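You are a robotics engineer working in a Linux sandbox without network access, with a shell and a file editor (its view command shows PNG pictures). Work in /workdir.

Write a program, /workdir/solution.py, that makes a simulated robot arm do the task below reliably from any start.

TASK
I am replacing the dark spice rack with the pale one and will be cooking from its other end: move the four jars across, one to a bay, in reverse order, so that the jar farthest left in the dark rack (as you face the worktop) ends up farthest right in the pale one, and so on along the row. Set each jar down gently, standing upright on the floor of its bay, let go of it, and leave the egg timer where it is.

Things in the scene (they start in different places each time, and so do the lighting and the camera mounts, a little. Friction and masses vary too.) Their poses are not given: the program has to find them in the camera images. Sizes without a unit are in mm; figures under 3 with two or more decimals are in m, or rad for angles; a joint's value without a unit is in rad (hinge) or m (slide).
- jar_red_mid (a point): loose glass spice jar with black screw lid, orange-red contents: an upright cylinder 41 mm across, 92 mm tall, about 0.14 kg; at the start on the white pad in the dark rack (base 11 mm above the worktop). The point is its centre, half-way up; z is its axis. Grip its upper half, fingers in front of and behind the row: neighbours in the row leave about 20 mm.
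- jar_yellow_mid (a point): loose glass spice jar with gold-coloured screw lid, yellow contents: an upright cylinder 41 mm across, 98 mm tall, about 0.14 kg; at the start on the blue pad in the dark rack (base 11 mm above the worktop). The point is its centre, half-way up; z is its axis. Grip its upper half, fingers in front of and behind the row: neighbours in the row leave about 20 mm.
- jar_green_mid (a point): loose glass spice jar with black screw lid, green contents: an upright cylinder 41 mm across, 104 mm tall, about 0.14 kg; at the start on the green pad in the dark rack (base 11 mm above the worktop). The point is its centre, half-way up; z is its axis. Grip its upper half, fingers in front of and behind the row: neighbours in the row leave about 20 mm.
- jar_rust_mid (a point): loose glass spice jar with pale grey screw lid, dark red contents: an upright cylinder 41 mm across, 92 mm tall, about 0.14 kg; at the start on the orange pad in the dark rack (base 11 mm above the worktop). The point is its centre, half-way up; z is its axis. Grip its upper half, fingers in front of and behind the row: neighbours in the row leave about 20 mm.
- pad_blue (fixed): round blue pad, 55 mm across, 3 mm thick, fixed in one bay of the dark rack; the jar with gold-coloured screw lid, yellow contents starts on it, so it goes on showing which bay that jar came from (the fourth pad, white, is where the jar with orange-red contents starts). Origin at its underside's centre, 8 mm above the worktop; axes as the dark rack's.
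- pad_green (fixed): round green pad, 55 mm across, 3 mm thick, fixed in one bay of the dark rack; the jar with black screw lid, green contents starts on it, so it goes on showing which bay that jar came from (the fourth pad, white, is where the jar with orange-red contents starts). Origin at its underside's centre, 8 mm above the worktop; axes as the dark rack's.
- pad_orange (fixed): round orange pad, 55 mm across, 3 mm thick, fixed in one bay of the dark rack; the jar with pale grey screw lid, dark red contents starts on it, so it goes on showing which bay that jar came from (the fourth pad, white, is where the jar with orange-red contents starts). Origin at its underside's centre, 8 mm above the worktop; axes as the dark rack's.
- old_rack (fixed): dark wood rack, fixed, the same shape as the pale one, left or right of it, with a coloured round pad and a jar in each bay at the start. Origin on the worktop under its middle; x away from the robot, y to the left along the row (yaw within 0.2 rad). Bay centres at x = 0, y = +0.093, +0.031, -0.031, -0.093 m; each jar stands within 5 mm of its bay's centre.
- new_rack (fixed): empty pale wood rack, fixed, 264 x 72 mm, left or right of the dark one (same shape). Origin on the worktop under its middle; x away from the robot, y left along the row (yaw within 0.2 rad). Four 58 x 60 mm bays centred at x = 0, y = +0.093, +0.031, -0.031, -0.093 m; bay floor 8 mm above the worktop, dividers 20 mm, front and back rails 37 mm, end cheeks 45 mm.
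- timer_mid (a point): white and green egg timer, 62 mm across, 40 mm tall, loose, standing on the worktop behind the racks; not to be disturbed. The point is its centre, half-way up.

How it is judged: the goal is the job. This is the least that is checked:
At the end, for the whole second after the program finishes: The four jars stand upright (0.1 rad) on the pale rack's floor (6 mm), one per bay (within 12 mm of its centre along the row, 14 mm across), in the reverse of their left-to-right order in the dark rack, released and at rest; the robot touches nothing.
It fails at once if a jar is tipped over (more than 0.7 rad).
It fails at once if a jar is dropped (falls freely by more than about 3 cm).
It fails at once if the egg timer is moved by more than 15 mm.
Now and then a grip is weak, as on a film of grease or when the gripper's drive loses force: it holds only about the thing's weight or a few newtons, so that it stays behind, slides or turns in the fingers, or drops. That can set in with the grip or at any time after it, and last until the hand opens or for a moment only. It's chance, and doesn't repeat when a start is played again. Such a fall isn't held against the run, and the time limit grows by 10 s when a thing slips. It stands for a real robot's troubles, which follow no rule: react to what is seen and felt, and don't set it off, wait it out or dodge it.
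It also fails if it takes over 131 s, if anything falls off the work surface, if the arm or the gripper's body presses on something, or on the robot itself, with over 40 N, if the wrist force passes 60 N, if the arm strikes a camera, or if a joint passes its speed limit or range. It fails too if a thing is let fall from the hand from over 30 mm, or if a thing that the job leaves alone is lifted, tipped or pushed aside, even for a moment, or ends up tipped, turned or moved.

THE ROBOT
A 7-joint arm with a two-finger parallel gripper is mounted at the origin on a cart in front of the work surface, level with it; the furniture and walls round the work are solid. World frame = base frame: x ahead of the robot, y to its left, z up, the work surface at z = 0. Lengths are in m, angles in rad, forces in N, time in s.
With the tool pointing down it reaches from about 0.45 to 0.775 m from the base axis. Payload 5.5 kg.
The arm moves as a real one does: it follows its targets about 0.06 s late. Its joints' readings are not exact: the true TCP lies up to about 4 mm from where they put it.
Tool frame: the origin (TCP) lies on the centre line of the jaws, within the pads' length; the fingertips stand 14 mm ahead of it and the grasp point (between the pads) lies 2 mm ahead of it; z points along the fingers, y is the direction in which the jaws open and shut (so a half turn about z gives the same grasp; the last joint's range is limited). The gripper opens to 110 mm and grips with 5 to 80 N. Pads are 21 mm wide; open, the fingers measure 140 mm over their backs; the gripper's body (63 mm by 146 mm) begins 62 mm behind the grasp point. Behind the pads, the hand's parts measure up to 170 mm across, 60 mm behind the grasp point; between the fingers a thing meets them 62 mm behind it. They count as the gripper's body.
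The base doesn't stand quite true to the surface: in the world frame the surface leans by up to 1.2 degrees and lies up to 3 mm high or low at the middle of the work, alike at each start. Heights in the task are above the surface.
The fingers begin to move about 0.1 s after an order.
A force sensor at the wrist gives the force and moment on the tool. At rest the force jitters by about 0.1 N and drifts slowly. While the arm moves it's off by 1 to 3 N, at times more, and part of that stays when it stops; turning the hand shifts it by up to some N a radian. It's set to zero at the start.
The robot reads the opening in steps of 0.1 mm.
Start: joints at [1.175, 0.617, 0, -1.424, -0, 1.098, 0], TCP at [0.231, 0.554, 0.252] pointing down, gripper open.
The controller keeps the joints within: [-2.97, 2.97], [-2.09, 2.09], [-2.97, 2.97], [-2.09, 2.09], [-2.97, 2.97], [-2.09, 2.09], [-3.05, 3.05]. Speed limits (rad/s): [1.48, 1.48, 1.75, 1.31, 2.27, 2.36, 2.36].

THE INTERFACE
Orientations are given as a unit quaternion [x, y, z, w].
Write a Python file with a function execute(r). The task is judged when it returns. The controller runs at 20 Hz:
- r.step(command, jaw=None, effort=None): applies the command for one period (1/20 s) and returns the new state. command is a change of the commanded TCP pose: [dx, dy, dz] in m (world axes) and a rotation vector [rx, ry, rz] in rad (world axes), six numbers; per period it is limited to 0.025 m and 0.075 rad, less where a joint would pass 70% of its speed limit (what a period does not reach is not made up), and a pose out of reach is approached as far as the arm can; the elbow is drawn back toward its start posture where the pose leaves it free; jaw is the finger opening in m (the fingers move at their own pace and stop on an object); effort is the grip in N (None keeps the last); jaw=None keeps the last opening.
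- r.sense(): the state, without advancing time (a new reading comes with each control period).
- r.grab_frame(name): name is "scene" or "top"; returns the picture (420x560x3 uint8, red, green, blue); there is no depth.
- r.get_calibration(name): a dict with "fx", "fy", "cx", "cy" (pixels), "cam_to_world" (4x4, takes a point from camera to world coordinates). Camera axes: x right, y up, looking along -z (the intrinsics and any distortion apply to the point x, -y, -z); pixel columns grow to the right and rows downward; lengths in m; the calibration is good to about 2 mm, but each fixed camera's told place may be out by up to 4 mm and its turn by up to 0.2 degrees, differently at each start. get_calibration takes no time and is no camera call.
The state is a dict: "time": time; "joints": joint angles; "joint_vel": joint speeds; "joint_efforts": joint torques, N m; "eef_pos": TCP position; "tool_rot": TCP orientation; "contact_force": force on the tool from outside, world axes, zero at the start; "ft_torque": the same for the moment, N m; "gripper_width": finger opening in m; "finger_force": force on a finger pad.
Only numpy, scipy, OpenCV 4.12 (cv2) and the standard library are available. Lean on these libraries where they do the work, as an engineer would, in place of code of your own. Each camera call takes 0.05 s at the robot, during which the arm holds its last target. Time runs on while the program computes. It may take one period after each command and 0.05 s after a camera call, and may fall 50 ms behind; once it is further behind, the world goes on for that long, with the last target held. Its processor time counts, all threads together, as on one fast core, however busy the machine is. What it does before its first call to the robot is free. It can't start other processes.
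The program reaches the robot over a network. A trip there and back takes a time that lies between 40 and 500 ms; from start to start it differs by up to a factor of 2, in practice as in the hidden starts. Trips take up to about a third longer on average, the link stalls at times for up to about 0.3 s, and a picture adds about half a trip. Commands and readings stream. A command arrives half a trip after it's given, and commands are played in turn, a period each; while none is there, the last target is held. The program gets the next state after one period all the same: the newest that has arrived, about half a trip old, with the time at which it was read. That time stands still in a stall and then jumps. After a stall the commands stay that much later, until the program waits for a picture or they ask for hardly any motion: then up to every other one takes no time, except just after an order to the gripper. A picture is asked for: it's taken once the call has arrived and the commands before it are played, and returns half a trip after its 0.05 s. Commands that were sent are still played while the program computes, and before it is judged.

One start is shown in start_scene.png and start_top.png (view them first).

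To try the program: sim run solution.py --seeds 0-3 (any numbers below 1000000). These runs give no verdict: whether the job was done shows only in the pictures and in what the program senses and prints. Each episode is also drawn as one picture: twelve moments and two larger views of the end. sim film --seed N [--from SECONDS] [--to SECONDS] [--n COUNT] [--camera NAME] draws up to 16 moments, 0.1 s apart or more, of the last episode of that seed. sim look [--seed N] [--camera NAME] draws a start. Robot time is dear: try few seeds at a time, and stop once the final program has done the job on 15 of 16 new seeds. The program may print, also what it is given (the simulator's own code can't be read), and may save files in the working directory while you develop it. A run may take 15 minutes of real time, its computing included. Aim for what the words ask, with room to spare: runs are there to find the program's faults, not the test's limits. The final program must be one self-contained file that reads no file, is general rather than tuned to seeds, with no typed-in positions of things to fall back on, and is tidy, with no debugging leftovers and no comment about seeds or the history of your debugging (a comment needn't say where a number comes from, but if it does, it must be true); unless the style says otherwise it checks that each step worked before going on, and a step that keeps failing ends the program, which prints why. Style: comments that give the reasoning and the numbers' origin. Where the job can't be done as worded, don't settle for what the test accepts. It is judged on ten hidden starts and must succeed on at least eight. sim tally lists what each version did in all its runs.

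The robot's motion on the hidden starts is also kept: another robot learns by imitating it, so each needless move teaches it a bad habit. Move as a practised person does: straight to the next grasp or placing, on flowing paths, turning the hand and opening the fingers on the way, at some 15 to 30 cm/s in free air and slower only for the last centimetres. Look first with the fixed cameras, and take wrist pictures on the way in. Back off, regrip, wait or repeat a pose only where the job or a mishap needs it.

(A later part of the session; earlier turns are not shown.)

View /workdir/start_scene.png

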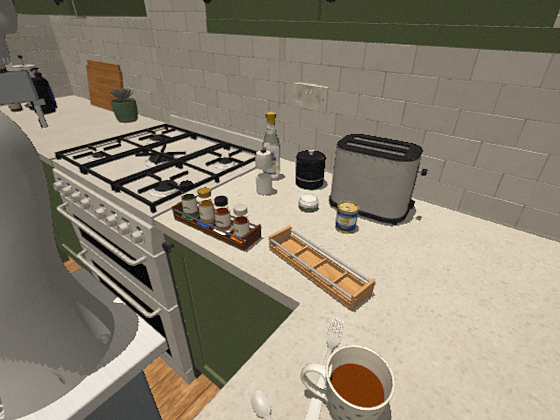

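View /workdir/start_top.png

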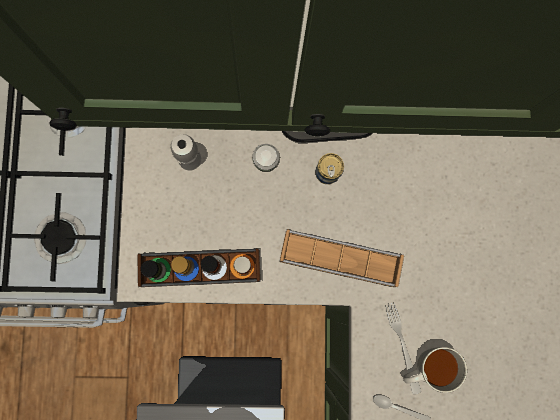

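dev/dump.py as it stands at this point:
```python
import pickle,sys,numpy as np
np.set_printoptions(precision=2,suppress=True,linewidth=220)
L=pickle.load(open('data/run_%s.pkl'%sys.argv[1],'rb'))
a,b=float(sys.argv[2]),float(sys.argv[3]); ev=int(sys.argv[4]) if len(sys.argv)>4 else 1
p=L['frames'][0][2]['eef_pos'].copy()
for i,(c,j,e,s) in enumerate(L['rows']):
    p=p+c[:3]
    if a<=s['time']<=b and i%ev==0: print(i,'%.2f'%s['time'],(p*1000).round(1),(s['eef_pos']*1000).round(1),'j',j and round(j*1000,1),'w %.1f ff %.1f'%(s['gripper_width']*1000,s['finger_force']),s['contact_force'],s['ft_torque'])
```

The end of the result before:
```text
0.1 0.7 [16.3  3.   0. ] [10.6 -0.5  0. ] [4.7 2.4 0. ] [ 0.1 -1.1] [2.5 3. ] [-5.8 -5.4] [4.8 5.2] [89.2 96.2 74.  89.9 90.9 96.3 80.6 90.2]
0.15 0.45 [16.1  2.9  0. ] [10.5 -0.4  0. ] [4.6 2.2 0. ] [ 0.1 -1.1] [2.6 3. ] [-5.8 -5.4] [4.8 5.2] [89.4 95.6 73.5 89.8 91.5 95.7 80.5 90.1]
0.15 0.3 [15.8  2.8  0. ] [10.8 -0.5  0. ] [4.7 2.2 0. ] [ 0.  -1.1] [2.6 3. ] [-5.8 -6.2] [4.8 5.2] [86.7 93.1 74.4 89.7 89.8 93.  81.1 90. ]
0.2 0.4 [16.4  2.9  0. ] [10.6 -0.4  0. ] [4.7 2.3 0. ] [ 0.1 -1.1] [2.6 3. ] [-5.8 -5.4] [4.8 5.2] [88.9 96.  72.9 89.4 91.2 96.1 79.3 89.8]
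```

```bash
cd /workdir; sed -i 's/- LO) \/ WD/- 0.1) \/ 0.7/' dev/b_vis.py
cat > dev/c_arm.py <<'E'
# ---------------------------------------------------------------- moving the arm

def rounded(points, radii):
    """A polyline as closely spaced points, each inner corner rounded from up to its radius away."""
    points = np.asarray(points, float)
    legs = np.diff(points, axis=0)
    lengths = np.linalg.norm(legs, axis=1) + 1e-9
    wanted = np.r_[0, radii, 0]
    room = np.minimum(1, lengths / (wanted[:-1] + wanted[1:] + 1e-9))  # two corners share a leg
    u = np.linspace(0, 1, 40)[:, None]
    path = [points[:1]]
    for k in range(1, len(points) - 1):
        enter = points[k] - legs[k - 1] / lengths[k - 1] * wanted[k] * room[k - 1]
        leave = points[k] + legs[k] / lengths[k] * wanted[k] * room[k]
        path.append((1 - u) ** 2 * enter + 2 * u * (1 - u) * points[k] + u ** 2 * leave)
    path = np.concatenate(path + [points[-1:]])
    along = np.r_[0, np.cumsum(np.linalg.norm(np.diff(path, axis=0), axis=1))]
    even = np.linspace(0, along[-1], int(along[-1] / 0.002) + 3)
    return np.transpose([np.interp(even, along, axis) for axis in path.T])


def timed(path, speed, end_speed):
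    """For each control period, the share of the path done, within the limits of acceleration."""
    ds = np.linalg.norm(np.diff(path, axis=0), axis=1).mean() + 1e-9
    bend = np.linalg.norm(np.diff(path, 2, axis=0), axis=1) / ds ** 2
    limit = np.r_[0, np.minimum(speed ** 2, 1.5 * ACCELERATION / (bend + 1e-9)), end_speed ** 2]
    index = np.arange(len(path))
    v = np.sqrt((limit + 2 * ACCELERATION * ds * np.abs(index - index[:, None])).min(1))
    times = np.r_[0, np.cumsum(2 * ds / (v[:-1] + v[1:]))]
    ticks = np.linspace(0, times[-1], int(times[-1] / PERIOD) + 2)[1:]
    return CubicHermiteSpline(times, index / index[-1], v / (ds * index[-1]))(ticks)


def hand_down(yaw):
    """Tool pointing down, jaws opening along the direction yaw."""
    return Rotation.from_euler("xz", [np.pi, yaw - np.pi / 2])


class Arm:
    """Keeps the commanded TCP pose, in the worktop's frame, and the latest reading."""

    def __init__(self, r, worktop):
        self.r = r
        self.lean, self.origin = Rotation.from_matrix(worktop[0]), worktop[1]
        self.state = r.sense()
        self.pos = self.sensed_pos()
        self.rot = self.lean.inv() * Rotation.from_quat(self.state["tool_rot"])
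        self.forces = deque([self.state["contact_force"]], maxlen=15)

    def sensed_pos(self):
        return self.lean.inv().apply(self.state["eef_pos"] - self.origin)

    def step(self, pos=None, rot=None, jaw=None, effort=None):
        pos = self.pos if pos is None else pos
        rot = self.rot if rot is None else rot
        change = self.lean.apply([pos - self.pos, (rot * self.rot.inv()).as_rotvec()])
        self.forces.append(self.state["contact_force"])
        self.state = self.r.step(change.ravel(), jaw=jaw, effort=effort)
        self.pos, self.rot = pos, rot

    def wait(self, done, seconds):
        """Hold still until done() or the time is up; returns done()."""
        for _ in range(round(seconds / PERIOD)):
            if done():
                break
            self.step()
        return done()

    def push(self):
        """Force on the tool over what it has been lately, which leaves out the sensor's drift."""
        return self.state["contact_force"] - np.median(self.forces, axis=0)

    def width(self):
        return self.state["gripper_width"]

    def holding(self):
        return abs(self.width() - 2 * JAR_RADIUS) < 0.008

    def follow(self, points, radii, speed, rot=None, jaw=None, end_speed=0.0, stop=None):
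        """Flow through the points, turning to rot on the way. False if stop() cut it short."""
        path = rounded([self.pos, *points], radii)
        shares = timed(path, speed, end_speed)
        poses = np.transpose([np.interp(shares, np.linspace(0, 1, len(path)), axis) for axis in path.T])
        start = self.rot
        swing = np.zeros(3) if rot is None else (rot * start.inv()).as_rotvec()
        # The hand turns only between the first and the last corner, clear of the racks.
        first, last = (np.linalg.norm(path - points[k], axis=1).argmin() / (len(path) - 1)
                       for k in (0, max(len(points) - 2, 0)))
        if last - first < 0.1:
            first = 0
        for pos, share in zip(poses, shares):
            u = np.clip((share - first) / (last - first), 0, 1)
            velocity = pos - self.pos
            self.step(pos, Rotation.from_rotvec(swing * u * u * (3 - 2 * u)) * start, jaw)
            if stop and stop():
                for fraction in (0.6, 0.3):
                    self.step(self.pos + fraction * velocity)
                return False
        return True


E
cat > dev/d_job.py <<'E'
# ---------------------------------------------------------------- the job
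ACCELERATION = 0.7
from collections import deque
from scipy.interpolate import CubicHermiteSpline
JAW_OPEN=0.070
def travel(arm, target, rot):
    here = arm.pos
    a, b = np.r_[here[:2], max(here[2], .165)], np.r_[target[:2], .165]
    points, radii = [b, target], [0.045]
    d = b - a
    near = a + d * np.clip(-(a[:2] @ d[:2]) / (d[:2] @ d[:2] + 1e-9), 0, 1)
    gap = 0.44 - np.linalg.norm(near[:2])
    if gap > 0.02:
        points, radii = [near + 2 * gap * unit(near * [1, 1, 0])] + points, [0.4] + radii
    if here[2] < .16:
        points, radii = [a] + points, [.045] + radii
    arm.follow(points, radii, .28, rot, JAW_OPEN)

def execute(r):
    np.set_printoptions(precision=1,suppress=True)
    S = survey(r)
    arm = Arm(r, S.worktop)
    jars = sorted(S.jars, key=lambda j: -np.linalg.norm(j.goal - j.base))
    print([j.name for j in jars], S.dark*1000, S.pale*1000, Rotation.from_matrix(S.worktop[0]).as_rotvec()*1000)
    prev=None
    def check(j):
        im=r.grab_frame("top"); p,q=find_lid(S.top,im,j.goal+j.height*UP,.014); print("  placed",j.name,((p-j.goal)@turn(S.pale[2]))[:2]*1000,round(q,2))
    for n, jar in enumerate(jars):
        h = (jar.height - .034) * UP
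        travel(arm, jar.base + h, hand_down(S.dark[2] + np.pi))
        for w in np.linspace(.062, .038, 5): arm.step(jaw=w, effort=15)
        arm.step(jaw=0)
        if prev: check(prev)
        arm.wait(lambda: arm.state["finger_force"] > 8 and arm.holding(), 1)
        z = .080*UP + h
        a, b = jar.base*[1,1,0] + z, jar.goal*[1,1,0] + z
        back = turn(S.dark[2])[:,0]*.06
        via = [a + back, jars[-1].base*[1,1,0] + z + back] if n < 3 else []
        if via and max(v[0] for v in via) > .545:
            print("over"); via=[]; a=a+.05*UP; b=b+.05*UP
        ok = arm.follow([a, *via, b, jar.goal + h + .008*UP], [.022] + [.06]*len(via) + [.028], .24, hand_down(S.pale[2] + np.pi), end_speed=.02, stop=lambda: not arm.holding() or np.linalg.norm(arm.push()) > 9)
        if not ok:
            print("MISHAP",jar.name, arm.state["time"], arm.width(), arm.push())
            arm.wait(lambda: False, .5); r.grab_frame("scene")
            if not arm.holding():
                arm.follow([arm.pos+[0,0,.05]],[],.2,jaw=.07); arm.follow([np.array([.45,.3 if arm.pos[1]>-.12 else -.45,.2])],[],.25); arm.wait(lambda: False, 1);r.grab_frame("top"); r.grab_frame("scene")
                return
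        while arm.pos[2] > (jar.goal+h)[2] - .008 and arm.push()[2] < 3.5:
            arm.step(arm.pos - .001*UP, effort=6)
        print(jar.name, "t %.1f"%arm.state["time"], "touch", (arm.sensed_pos() - jar.goal - h)*1000, arm.push())
        arm.step(jaw=JAW_OPEN)
        arm.wait(lambda: arm.width() > .05, 1)
        prev=jar
    a=np.r_[arm.pos[:2],.17]
    arm.follow([a, a+[0,.18*np.sign(S.dark[1]-S.pale[1]),0]],[.045],.28)
    arm.wait(lambda: False,.1); check(prev)
E
cat dev/a_head.py dev/b_vis.py dev/c_arm.py dev/d_job.py dev/logw.py > dev/run.py; sim run dev/run.py --seeds 0-3
```

```text
seed 0: ran (29.4 s, 0.33 s of it while the program computed)
  peaks (forces smoothed over 0.04 s; joint_speed as a share of its limit): {'wrist_N': 10.92, 'joint_speed': 0.5}
  printed:
    ['red', 'green', 'yellow', 'rust'] [ 474.1   42.  -195.9] [ 481.9 -263.9   89.5] [19.1  4.5  0. ]
    over
    red t 7.7 touch [ 0.1 -0.1  1.5] [-1.5  0.6 11.8]
      placed red [4.3 1. ] 0.73
    green t 14.4 touch [-0.   0.   1.5] [ 0.3 -0.9 11. ]
      placed green [3.7 1.8] 0.76
    yellow t 20.3 touch [ 0.1 -0.1  0.2] [-1.2 -0.2 12.4]
      placed yellow [5. 1.] 0.87
    rust t 25.4 touch [ 0.  -0.   0.1] [-1.4  0.1 12.2]
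      placed rust [4.4 2.4] 0.86
    log 2f809
seed 1: ran (31.18 s, 0.28 s of it while the program computed)
  peaks (forces smoothed over 0.04 s; joint_speed as a share of its limit): {'wrist_N': 12.01, 'joint_speed': 0.43}
  printed:
    ['green', 'rust', 'red', 'yellow'] [ 454.6 -287.9  179.3] [464.7  69.5 -38.6] [13.  -0.5  0. ]
    green t 9.1 touch [0.  0.1 0.4] [-1.7  0.9 14.5]
      placed green [0.6 2.1] 0.67
    rust t 16.2 touch [-0.   0.   0.5] [-0.5  1.5 14.1]
      placed rust [1.3 2.9] 0.91
    red t 22.6 touch [ 0.1  0.  -4.6] [-2.2 -0.8 11.3]
      placed red [0.6 1.4] 0.7
    yellow t 27.7 touch [-0.  0. -0.] [-0.7  1.4 14.7]
      placed yellow [1.3 2.2] 0.89
    log 613b2
seed 2: ran (31.28 s, 0.26 s of it while the program computed)
  peaks (forces smoothed over 0.04 s; joint_speed as a share of its limit): {'wrist_N': 25.86, 'joint_speed': 0.43}
  printed:
    ['green', 'red', 'rust', 'yellow'] [ 454.1   46.4 -164.9] [ 470.5 -270.3 -180.9] [17.9  5.5  0. ]
    green t 7.5 touch [-0.   0.   1.3] [-1.1 -1.1 10.5]
      placed green [3.9 2.1] 0.75
    red t 14.5 touch [ 0.  -0.1  0.6] [-2.1  0.1 12.6]
      placed red [3.9 2.1] 0.76
    MISHAP rust 19.3167 0.0397 [-0.3 -0.6  0.1]
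    rust t 23.7 touch [ 6.3 61.7  0.6] [-1.3 -0.8  9.9]
      placed rust [-7.1 -4.1] 0.26
    yellow t 27.8 touch [ 0.5  0.1 36.5] [-0.7  1.7  3.8]
      placed yellow [-13.3  -5.3] 0.39
    log 2975a
seed 3: ran (33.62 s, 0.16 s of it while the program computed)
  peaks (forces smoothed over 0.04 s; joint_speed as a share of its limit): {'wrist_N': 46.78, 'joint_speed': 0.43}
  printed:
    ['green', 'yellow', 'rust', 'red'] [ 444.  -289.6   32.9] [ 443.5   38.5 -137.5] [6.4 0.  0. ]
    MISHAP green 7.55 0.0397 [ 0.2 -0.9 -0.7]
    green t 10.4 touch [  18.1 -131.5   31.3] [ 0.   0.  12.3]
      placed green [ 9.5 -7.2] 0.36
    MISHAP yellow 15.3083 0.0397 [-0.5 -0.3 -0.2]
    yellow t 18.2 touch [ 17.  -84.3  31.2] [-0.2 -0.1 13.5]
      placed yellow [10.5 -4.2] 0.35
    MISHAP rust 23.05 0.0397 [12.6  4.9 20.8]
    rust t 25.4 touch [-0.1  1.1  5. ] [0.2 0.3 5.2]
      placed rust [-12.5 -11.6] 0.39
    MISHAP red 29.4333 0.0397 [  3.9 -10.9  21.1]
    red t 30.4 touch [ 1.2 -0.6 14.7] [ 2.9 -1.9  8.3]
      placed red [11.   2.2] 0.31
    log b69a7
seed 0 drawn, picture: /workdir/pics/film_21_0.png
seed 1 drawn, picture: /workdir/pics/film_21_1.png
seed 2 drawn, picture: /workdir/pics/film_21_2.png
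seed 3 drawn, picture: /workdir/pics/film_21_3.png
4 run
```

```bash
cd /workdir; python3 dev/dump.py 2975a 18.7 19.7; echo; python3 dev/dump.py b69a7 7.0 7.9;echo;  python3 dev/dump.py b69a7 14.9 15.6; echo; python3 dev/dump.py 613b2 20.9 23
```

View /workdir/pics/film_21_1.png

```text
349 18.72 [498.3 -51.3 138. ] [504.4 -23.3 138.4] j None w 39.7 ff 15.0 [ 1.45  1.35 -1.36] [ 0.06 -0.13  0.  ]
350 18.77 [496.3 -63.  137.8] [502.4 -32.6 138.2] j None w 39.7 ff 15.0 [ 0.63  1.85 -0.76] [ 0.07 -0.05  0.01]
351 18.82 [494.6 -74.9 137.6] [500.  -43.3 138. ] j None w 39.7 ff 15.0 [-0.19  1.6  -0.87] [ 0.07 -0.    0.01]
352 18.88 [493.  -86.7 137.3] [497.5 -57.  137.8] j None w 39.7 ff 15.0 [-0.74 -0.06 -2.06] [-0.02  0.    0.01]
353 18.90 [491.6 -98.6 137.1] [496.4 -62.9 137.7] j None w 39.7 ff 15.0 [-0.64 -0.03 -1.74] [-0.02  0.02  0.  ]
354 18.97 [ 490.3 -110.5  136.9] [494.1 -78.7 137.5] j None w 39.7 ff 15.0 [-0.64  0.64 -1.86] [-0.02  0.01  0.01]
355 18.97 [ 489.1 -122.3  136.7] [494.1 -78.7 137.5] j None w 39.7 ff 15.0 [-0.64  0.64 -1.86] [-0.02  0.01  0.01]
356 18.97 [ 487.9 -134.2  136.5] [494.1 -78.7 137.5] j None w 39.7 ff 15.0 [-0.64  0.64 -1.86] [-0.02  0.01  0.01]
357 18.97 [ 486.6 -146.1  136.3] [494.1 -78.7 137.5] j None w 39.7 ff 15.0 [-0.64  0.64 -1.86] [-0.02  0.01  0.01]
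358 19.16 [ 485.4 -158.   136.1] [ 490.1 -111.1  136.9] j None w 39.7 ff 15.0 [-0.84 -1.42 -1.22] [-0.12  0.01 -0.01]
359 19.22 [ 484.2 -169.9  135.9] [ 490.1 -111.9  136.9] j None w 39.7 ff 15.0 [ 0.54 10.52 -0.87] [ 0.73 -0.09  0.  ]
360 19.27 [ 483.5 -177.   135.8] [ 489.4 -119.9  136.7] j None w 39.7 ff 15.0 [-0.2   2.35 -1.12] [ 0.23 -0.04  0.  ]
361 19.32 [ 483.1 -180.6  135.7] [ 488.2 -131.7  136.5] j None w 39.7 ff 15.0 [-0.48 -0.01 -1.27] [-0.   -0.02  0.01]
362 19.38 [ 483.1 -180.6  135.7] [ 486.7 -145.9  136.3] j None w 39.7 ff 15.0 [-0.7   0.71 -2.24] [-0.02 -0.01  0.  ]
363 19.42 [ 483.1 -180.6  135.7] [ 485.7 -155.9  136.1] j None w 39.7 ff 15.0 [-0.74 -0.32 -2.18] [-0.01 -0.01 -0.01]
364 19.47 [ 483.1 -180.6  135.7] [ 484.5 -167.4  135.9] j None w 39.7 ff 15.0 [-0.96 -4.22 -0.84] [-0.31  0.03  0.01]
365 19.52 [ 483.1 -180.6  135.7] [ 483.6 -175.7  135.8] j None w 39.7 ff 15.0 [-1.3  -5.1  -1.36] [-0.32  0.03  0.01]
366 19.57 [ 483.1 -180.6  135.7] [ 483.  -180.4  135.7] j None w 39.7 ff 15.0 [-1.22 -3.73 -1.51] [-0.27  0.01 -0.  ]
367 19.62 [ 483.1 -180.6  135.7] [ 483.  -181.   135.7] j None w 39.7 ff 15.0 [-1.27 -1.07 -0.98] [-0.07 -0.    0.  ]
368 19.67 [ 483.1 -180.6  135.7] [ 483.  -180.8  135.7] j None w 39.7 ff 15.0 [-0.84 -0.1  -0.94] [-0.   -0.01 -0.  ]

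132 7.04 [ 488.6 -106.8  150.2] [ 492.4 -134.3  150. ] j None w 39.7 ff 15.0 [ 0.15 -1.96 -2.08] [-0.02  0.01  0.01]
133 7.09 [487.  -95.  150.3] [ 490.8 -122.5  150.1] j None w 39.7 ff 15.0 [ 0.84 -0.59 -1.56] [-0.01  0.01  0.  ]
134 7.14 [485.4 -83.2 150.4] [ 489.1 -110.7  150.2] j None w 39.7 ff 15.0 [ 0.8  -0.62 -3.06] [-0.01  0.02 -0.01]
135 7.19 [483.7 -71.4 150.5] [487.5 -98.9 150.3] j None w 39.7 ff 15.0 [-0.17 -1.23 -2.08] [-0.02  0.01  0.01]
136 7.25 [482.1 -59.6 150.5] [485.7 -85.2 150.3] j None w 39.7 ff 15.0 [-0.15 -0.71 -1.63] [-0.02  0.02  0.01]
137 7.29 [480.5 -47.8 150.6] [484.3 -75.4 150.4] j None w 39.7 ff 15.0 [-0.68 -1.2  -2.05] [-0.02  0.01  0.  ]
138 7.32 [478.9 -36.  150.7] [483.5 -69.5 150.5] j None w 39.7 ff 15.0 [-0.56 -1.07 -1.56] [-0.01  0.01  0.  ]
139 7.32 [477.3 -24.2 150.8] [483.5 -69.5 150.5] j None w 39.7 ff 15.0 [-0.56 -1.07 -1.56] [-0.01  0.01  0.  ]
140 7.44 [475.7 -12.4 150.8] [479.5 -40.6 150.6] j None w 39.7 ff 15.0 [-1.67  9.71 -1.76] [0.74 0.09 0.01]
141 7.49 [474.7  -5.3 150.9] [478.5 -32.7 150.7] j None w 39.7 ff 15.0 [ 1.01 -5.2  -1.44] [-0.32 -0.03  0.  ]
142 7.55 [474.2  -1.8 150.9] [476.8 -20.4 150.8] j None w 39.7 ff 15.0 [ 0.18 -1.56 -2.65] [-0.06  0.01 -0.  ]
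143 7.59 [474.2  -1.8 150.9] [475.6 -11.9 150.8] j None w 39.7 ff 15.0 [-0.66  2.63 -1.74] [0.22 0.04 0.01]
144 7.64 [474.2  -1.8 150.9] [474.7  -4.9 150.9] j None w 39.7 ff 15.0 [-0.72  2.3  -1.71] [0.21 0.04 0.01]
145 7.68 [474.2  -1.8 150.9] [474.3  -2.1 150.9] j None w 39.7 ff 15.0 [-1.08  2.81 -1.59] [ 0.24  0.05 -0.  ]
146 7.74 [474.2  -1.8 150.9] [474.2  -1.4 150.9] j None w 39.7 ff 15.0 [-0.23 -0.4  -1.68] [0.02 0.01 0.01]
147 7.78 [474.2  -1.8 150.9] [474.2  -1.6 150.9] j None w 39.7 ff 15.0 [-0.24 -0.97 -1.78] [-0.03  0.01  0.01]
148 7.84 [474.2  -1.8 150.9] [474.2  -1.7 150.9] j None w 39.7 ff 15.0 [-0.2  -0.7  -1.77] [-0.02  0.01  0.01]
149 7.89 [474.2  -1.8 150.9] [474.2  -1.8 150.9] j None w 39.7 ff 15.0 [-0.22 -0.6  -1.79] [-0.01  0.01  0.  ]

283 14.92 [481.1 -96.9 144.3] [ 486.6 -124.3  144.1] j None w 39.7 ff 15.0 [-0.65 -1.75 -2.67] [-0.01  0.01  0.01]
284 14.93 [478.7 -85.2 144.4] [ 485.8 -120.4  144.1] j None w 39.7 ff 15.0 [-1.13 -1.17 -1.55] [-0.    0.01 -0.  ]
285 14.93 [476.3 -73.5 144.5] [ 485.8 -120.4  144.1] j None w 39.7 ff 15.0 [-1.13 -1.17 -1.55] [-0.    0.01 -0.  ]
286 14.93 [474.  -61.7 144.5] [ 485.8 -120.4  144.1] j None w 39.7 ff 15.0 [-1.13 -1.17 -1.55] [-0.    0.01 -0.  ]
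287 14.93 [471.6 -50.  144.6] [ 485.8 -120.4  144.1] j None w 39.7 ff 15.0 [-1.13 -1.17 -1.55] [-0.    0.01 -0.  ]
288 15.17 [469.2 -38.3 144.7] [481.  -96.7 144.3] j None w 39.7 ff 15.0 [-0.06 -0.91 -1.58] [-0.03  0.    0.  ]
289 15.22 [466.9 -26.5 144.8] [480.8 -96.2 144.3] j None w 39.7 ff 15.0 [  1.11 -11.53  -2.  ] [-0.78 -0.1   0.01]
290 15.27 [465.5 -19.5 144.8] [479.5 -89.3 144.3] j None w 39.7 ff 15.0 [-0.05 -5.72 -2.05] [-0.33 -0.04 -0.  ]
291 15.31 [464.8 -16.  144.8] [477.6 -79.9 144.4] j None w 39.7 ff 15.0 [-1.06 -1.51 -1.82] [-0.06  0.01 -0.  ]
292 15.36 [464.8 -16.  144.8] [475.2 -67.9 144.4] j None w 39.7 ff 15.0 [ 0.04 -0.27 -1.64] [0.   0.02 0.01]
293 15.42 [464.8 -16.  144.8] [472.4 -54.  144.5] j None w 39.7 ff 15.0 [ 0.13  0.14 -2.18] [-0.    0.02  0.01]
294 15.47 [464.8 -16.  144.8] [469.7 -40.3 144.6] j None w 39.7 ff 15.0 [ 0.03 -0.21 -2.29] [-0.01  0.01 -0.  ]
295 15.52 [464.8 -16.  144.8] [467.7 -30.7 144.7] j None w 39.7 ff 15.0 [-0.1   3.49 -1.95] [ 0.3   0.06 -0.  ]
296 15.57 [464.8 -16.  144.8] [466.  -22.  144.7] j None w 39.7 ff 15.0 [-0.92  3.76 -2.06] [0.34 0.08 0.01]

401 20.94 [481.3 -79.9 138.4] [ 485.6 -107.2  138. ] j None w 39.7 ff 15.0 [-1.71  0.56 -1.5 ] [-0.02  0.02  0.01]
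402 20.99 [479.5 -68.2 138.5] [483.8 -95.5 138.1] j None w 39.7 ff 15.0 [-1.52  1.02 -1.43] [-0.01  0.02  0.02]
403 21.04 [477.7 -56.5 138.7] [482.  -83.8 138.3] j None w 39.7 ff 15.0 [-1.54  0.51 -0.59] [-0.01  0.02  0.03]
404 21.09 [475.9 -44.8 138.8] [480.2 -72.1 138.4] j None w 39.7 ff 15.0 [-1.48  0.28 -1.14] [-0.01  0.02  0.01]
405 21.14 [474.2 -33.1 139. ] [478.4 -60.4 138.6] j None w 39.7 ff 15.0 [-1.57  1.2  -2.18] [-0.02  0.01  0.02]
406 21.19 [472.4 -21.5 139.1] [476.6 -48.7 138.7] j None w 39.7 ff 15.0 [-1.9   1.18 -2.14] [-0.01  0.02  0.01]
407 21.24 [470.6  -9.8 139.3] [474.8 -37.1 138.9] j None w 39.7 ff 15.0 [-1.96  0.51 -1.83] [-0.01  0.02  0.02]
408 21.29 [468.8   1.9 139.4] [473.  -25.4 139. ] j None w 39.7 ff 15.0 [-0.89  1.45 -1.28] [0.   0.02 0.01]
409 21.34 [467.1  12.6 139.4] [471.2 -13.7 139.2] j None w 39.7 ff 15.0 [-1.27  0.95 -1.  ] [-0.    0.01  0.02]
410 21.39 [465.8  21.4 137.8] [469.4  -2.1 139.3] j None w 39.7 ff 15.0 [-2.13  1.65 -1.02] [0.05 0.03 0.02]
411 21.44 [464.8  28.  134.3] [467.7   8.9 139.3] j None w 39.7 ff 15.0 [-1.53  2.37  0.43] [0.14 0.03 0.03]
412 21.50 [464.1  32.8 129. ] [466.2  19.8 137.9] j None w 39.7 ff 15.0 [-2.09  3.33  0.39] [0.16 0.03 0.01]
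413 21.54 [463.6  35.9 121.7] [465.3  25.9 135.4] j None w 39.7 ff 15.0 [-2.    3.74  1.16] [0.16 0.04 0.02]
414 21.59 [463.4  37.  112.2] [464.4  31.3 130.7] j None w 39.7 ff 15.0 [-2.    2.87  1.54] [0.15 0.03 0.02]
415 21.64 [463.5  37.2 102. ] [464.   34.9 124.1] j None w 39.7 ff 15.0 [-1.26  3.43  1.98] [0.15 0.04 0.03]
416 21.69 [463.5  37.3  93.4] [463.7  36.8 115.5] j None w 39.7 ff 15.0 [-1.57  2.82  1.18] [0.11 0.05 0.02]
417 21.74 [463.5  37.4  86.5] [463.6  37.3 105.7] j None w 39.7 ff 15.0 [-1.71  0.81 -1.56] [0.03 0.03 0.02]
418 21.79 [463.5  37.4  81.2] [463.4  37.3  96.5] j None w 39.7 ff 15.0 [-1.55  1.47 -2.61] [-0.01  0.03  0.01]
419 21.84 [463.5  37.5  77.7] [463.3  37.4  88.9] j None w 39.7 ff 15.0 [-1.37  0.99 -2.43] [-0.01  0.03  0.02]
420 21.89 [463.5  37.5  75.9] [463.3  37.4  83. ] j None w 39.7 ff 15.0 [-2.49  0.29 -2.83] [-0.    0.03  0.02]
421 21.95 [463.5  37.5  74.9] [463.3  37.5  78.4] j None w 39.7 ff 15.0 [-1.52  1.   -2.97] [-0.02  0.02  0.03]
422 21.99 [463.5  37.5  73.9] [463.3  37.5  76.4] j None w 39.8 ff 6.0 [-1.73  0.87 -2.45] [-0.01  0.02  0.02]
423 22.04 [463.5  37.6  72.9] [463.3  37.5  75.1] j None w 39.8 ff 6.0 [-1.19  1.01 -1.31] [-0.01  0.01  0.03]
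424 22.09 [463.5  37.6  71.9] [463.4  37.5  74.1] j None w 39.8 ff 6.0 [-1.08  1.31 -0.86] [0.   0.02 0.02]
425 22.13 [463.5  37.6  70.9] [463.4  37.5  73.3] j None w 39.8 ff 6.0 [-1.28  1.21 -1.16] [-0.01  0.01  0.03]
426 22.19 [463.5  37.6  69.9] [463.4  37.6  72.2] j None w 39.8 ff 6.0 [-1.42  1.27 -0.49] [-0.01  0.01  0.02]
427 22.24 [463.5  37.6  68.9] [463.5  37.6  71.2] j None w 39.9 ff 6.0 [-0.92  1.04  0.87] [-0.02  0.04  0.02]
428 22.29 [463.5  37.6  67.9] [463.5  37.6  70.2] j None w 39.9 ff 6.0 [-1.32  0.99  1.  ] [-0.02  0.05  0.03]
429 22.34 [463.5  37.6  66.9] [463.5  37.6  69.2] j None w 39.9 ff 6.0 [-1.62  1.06  0.97] [-0.03  0.06  0.02]
430 22.38 [463.5  37.6  65.9] [463.5  37.6  68.4] j None w 39.9 ff 6.0 [-1.48  0.96  0.93] [-0.03  0.04  0.04]
431 22.43 [463.5  37.7  64.9] [463.5  37.6  67.4] j None w 39.9 ff 6.0 [-1.52  1.02  0.73] [-0.02  0.05  0.02]
432 22.49 [463.5  37.7  63.9] [463.5  37.6  66.2] j None w 39.9 ff 6.0 [-1.6   0.82  1.16] [-0.02  0.06  0.02]
433 22.54 [463.5  37.7  62.9] [463.5  37.7  65.2] j None w 39.9 ff 6.0 [-1.49  1.2   0.86] [-0.03  0.05  0.03]
434 22.60 [463.5  37.7  61.9] [463.5  37.7  64. ] j None w 39.9 ff 6.0 [-1.65  1.58  1.16] [-0.01  0.06  0.03]
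435 22.64 [463.5  37.7  60.9] [463.5  37.7  63.3] j None w 39.9 ff 6.0 [-3.68  0.18 12.  ] [-0.13  0.45  0.03]
436 22.69 [463.5  37.7  60.9] [463.6  37.7  62.4] j 70.0 w 39.9 ff 6.0 [-3.15  0.12 12.38] [-0.17  0.45  0.03]
437 22.74 [463.5  37.7  60.9] [463.6  37.7  61.4] j None w 39.9 ff 6.0 [-2.81  0.13 10.99] [-0.17  0.37  0.03]
438 22.79 [463.5  37.7  60.9] [463.6  37.7  61.1] j None w 39.9 ff 6.0 [-2.76  0.31 11.82] [-0.16  0.4   0.01]
439 22.84 [463.5  37.7  60.9] [463.5  37.7  60.9] j None w 44.6 ff 0.0 [-0.94  1.21  0.35] [ 0.01 -0.    0.01]
440 22.89 [463.5  37.7  60.9] [463.5  37.7  60.9] j None w 58.8 ff 0.0 [-1.04  1.35  0.2 ] [-0.01  0.02  0.02]
441 22.94 [463.5  37.7  61.7] [463.5  37.7  60.9] j 70.0 w 66.1 ff 0.0 [-1.08  1.33  0.26] [0.   0.01 0.02]
442 22.98 [463.5  37.7  64.3] [463.5  37.7  60.9] j 70.0 w 68.4 ff 0.0 [-1.02  1.18 -0.16] [-0.    0.01  0.03]
```

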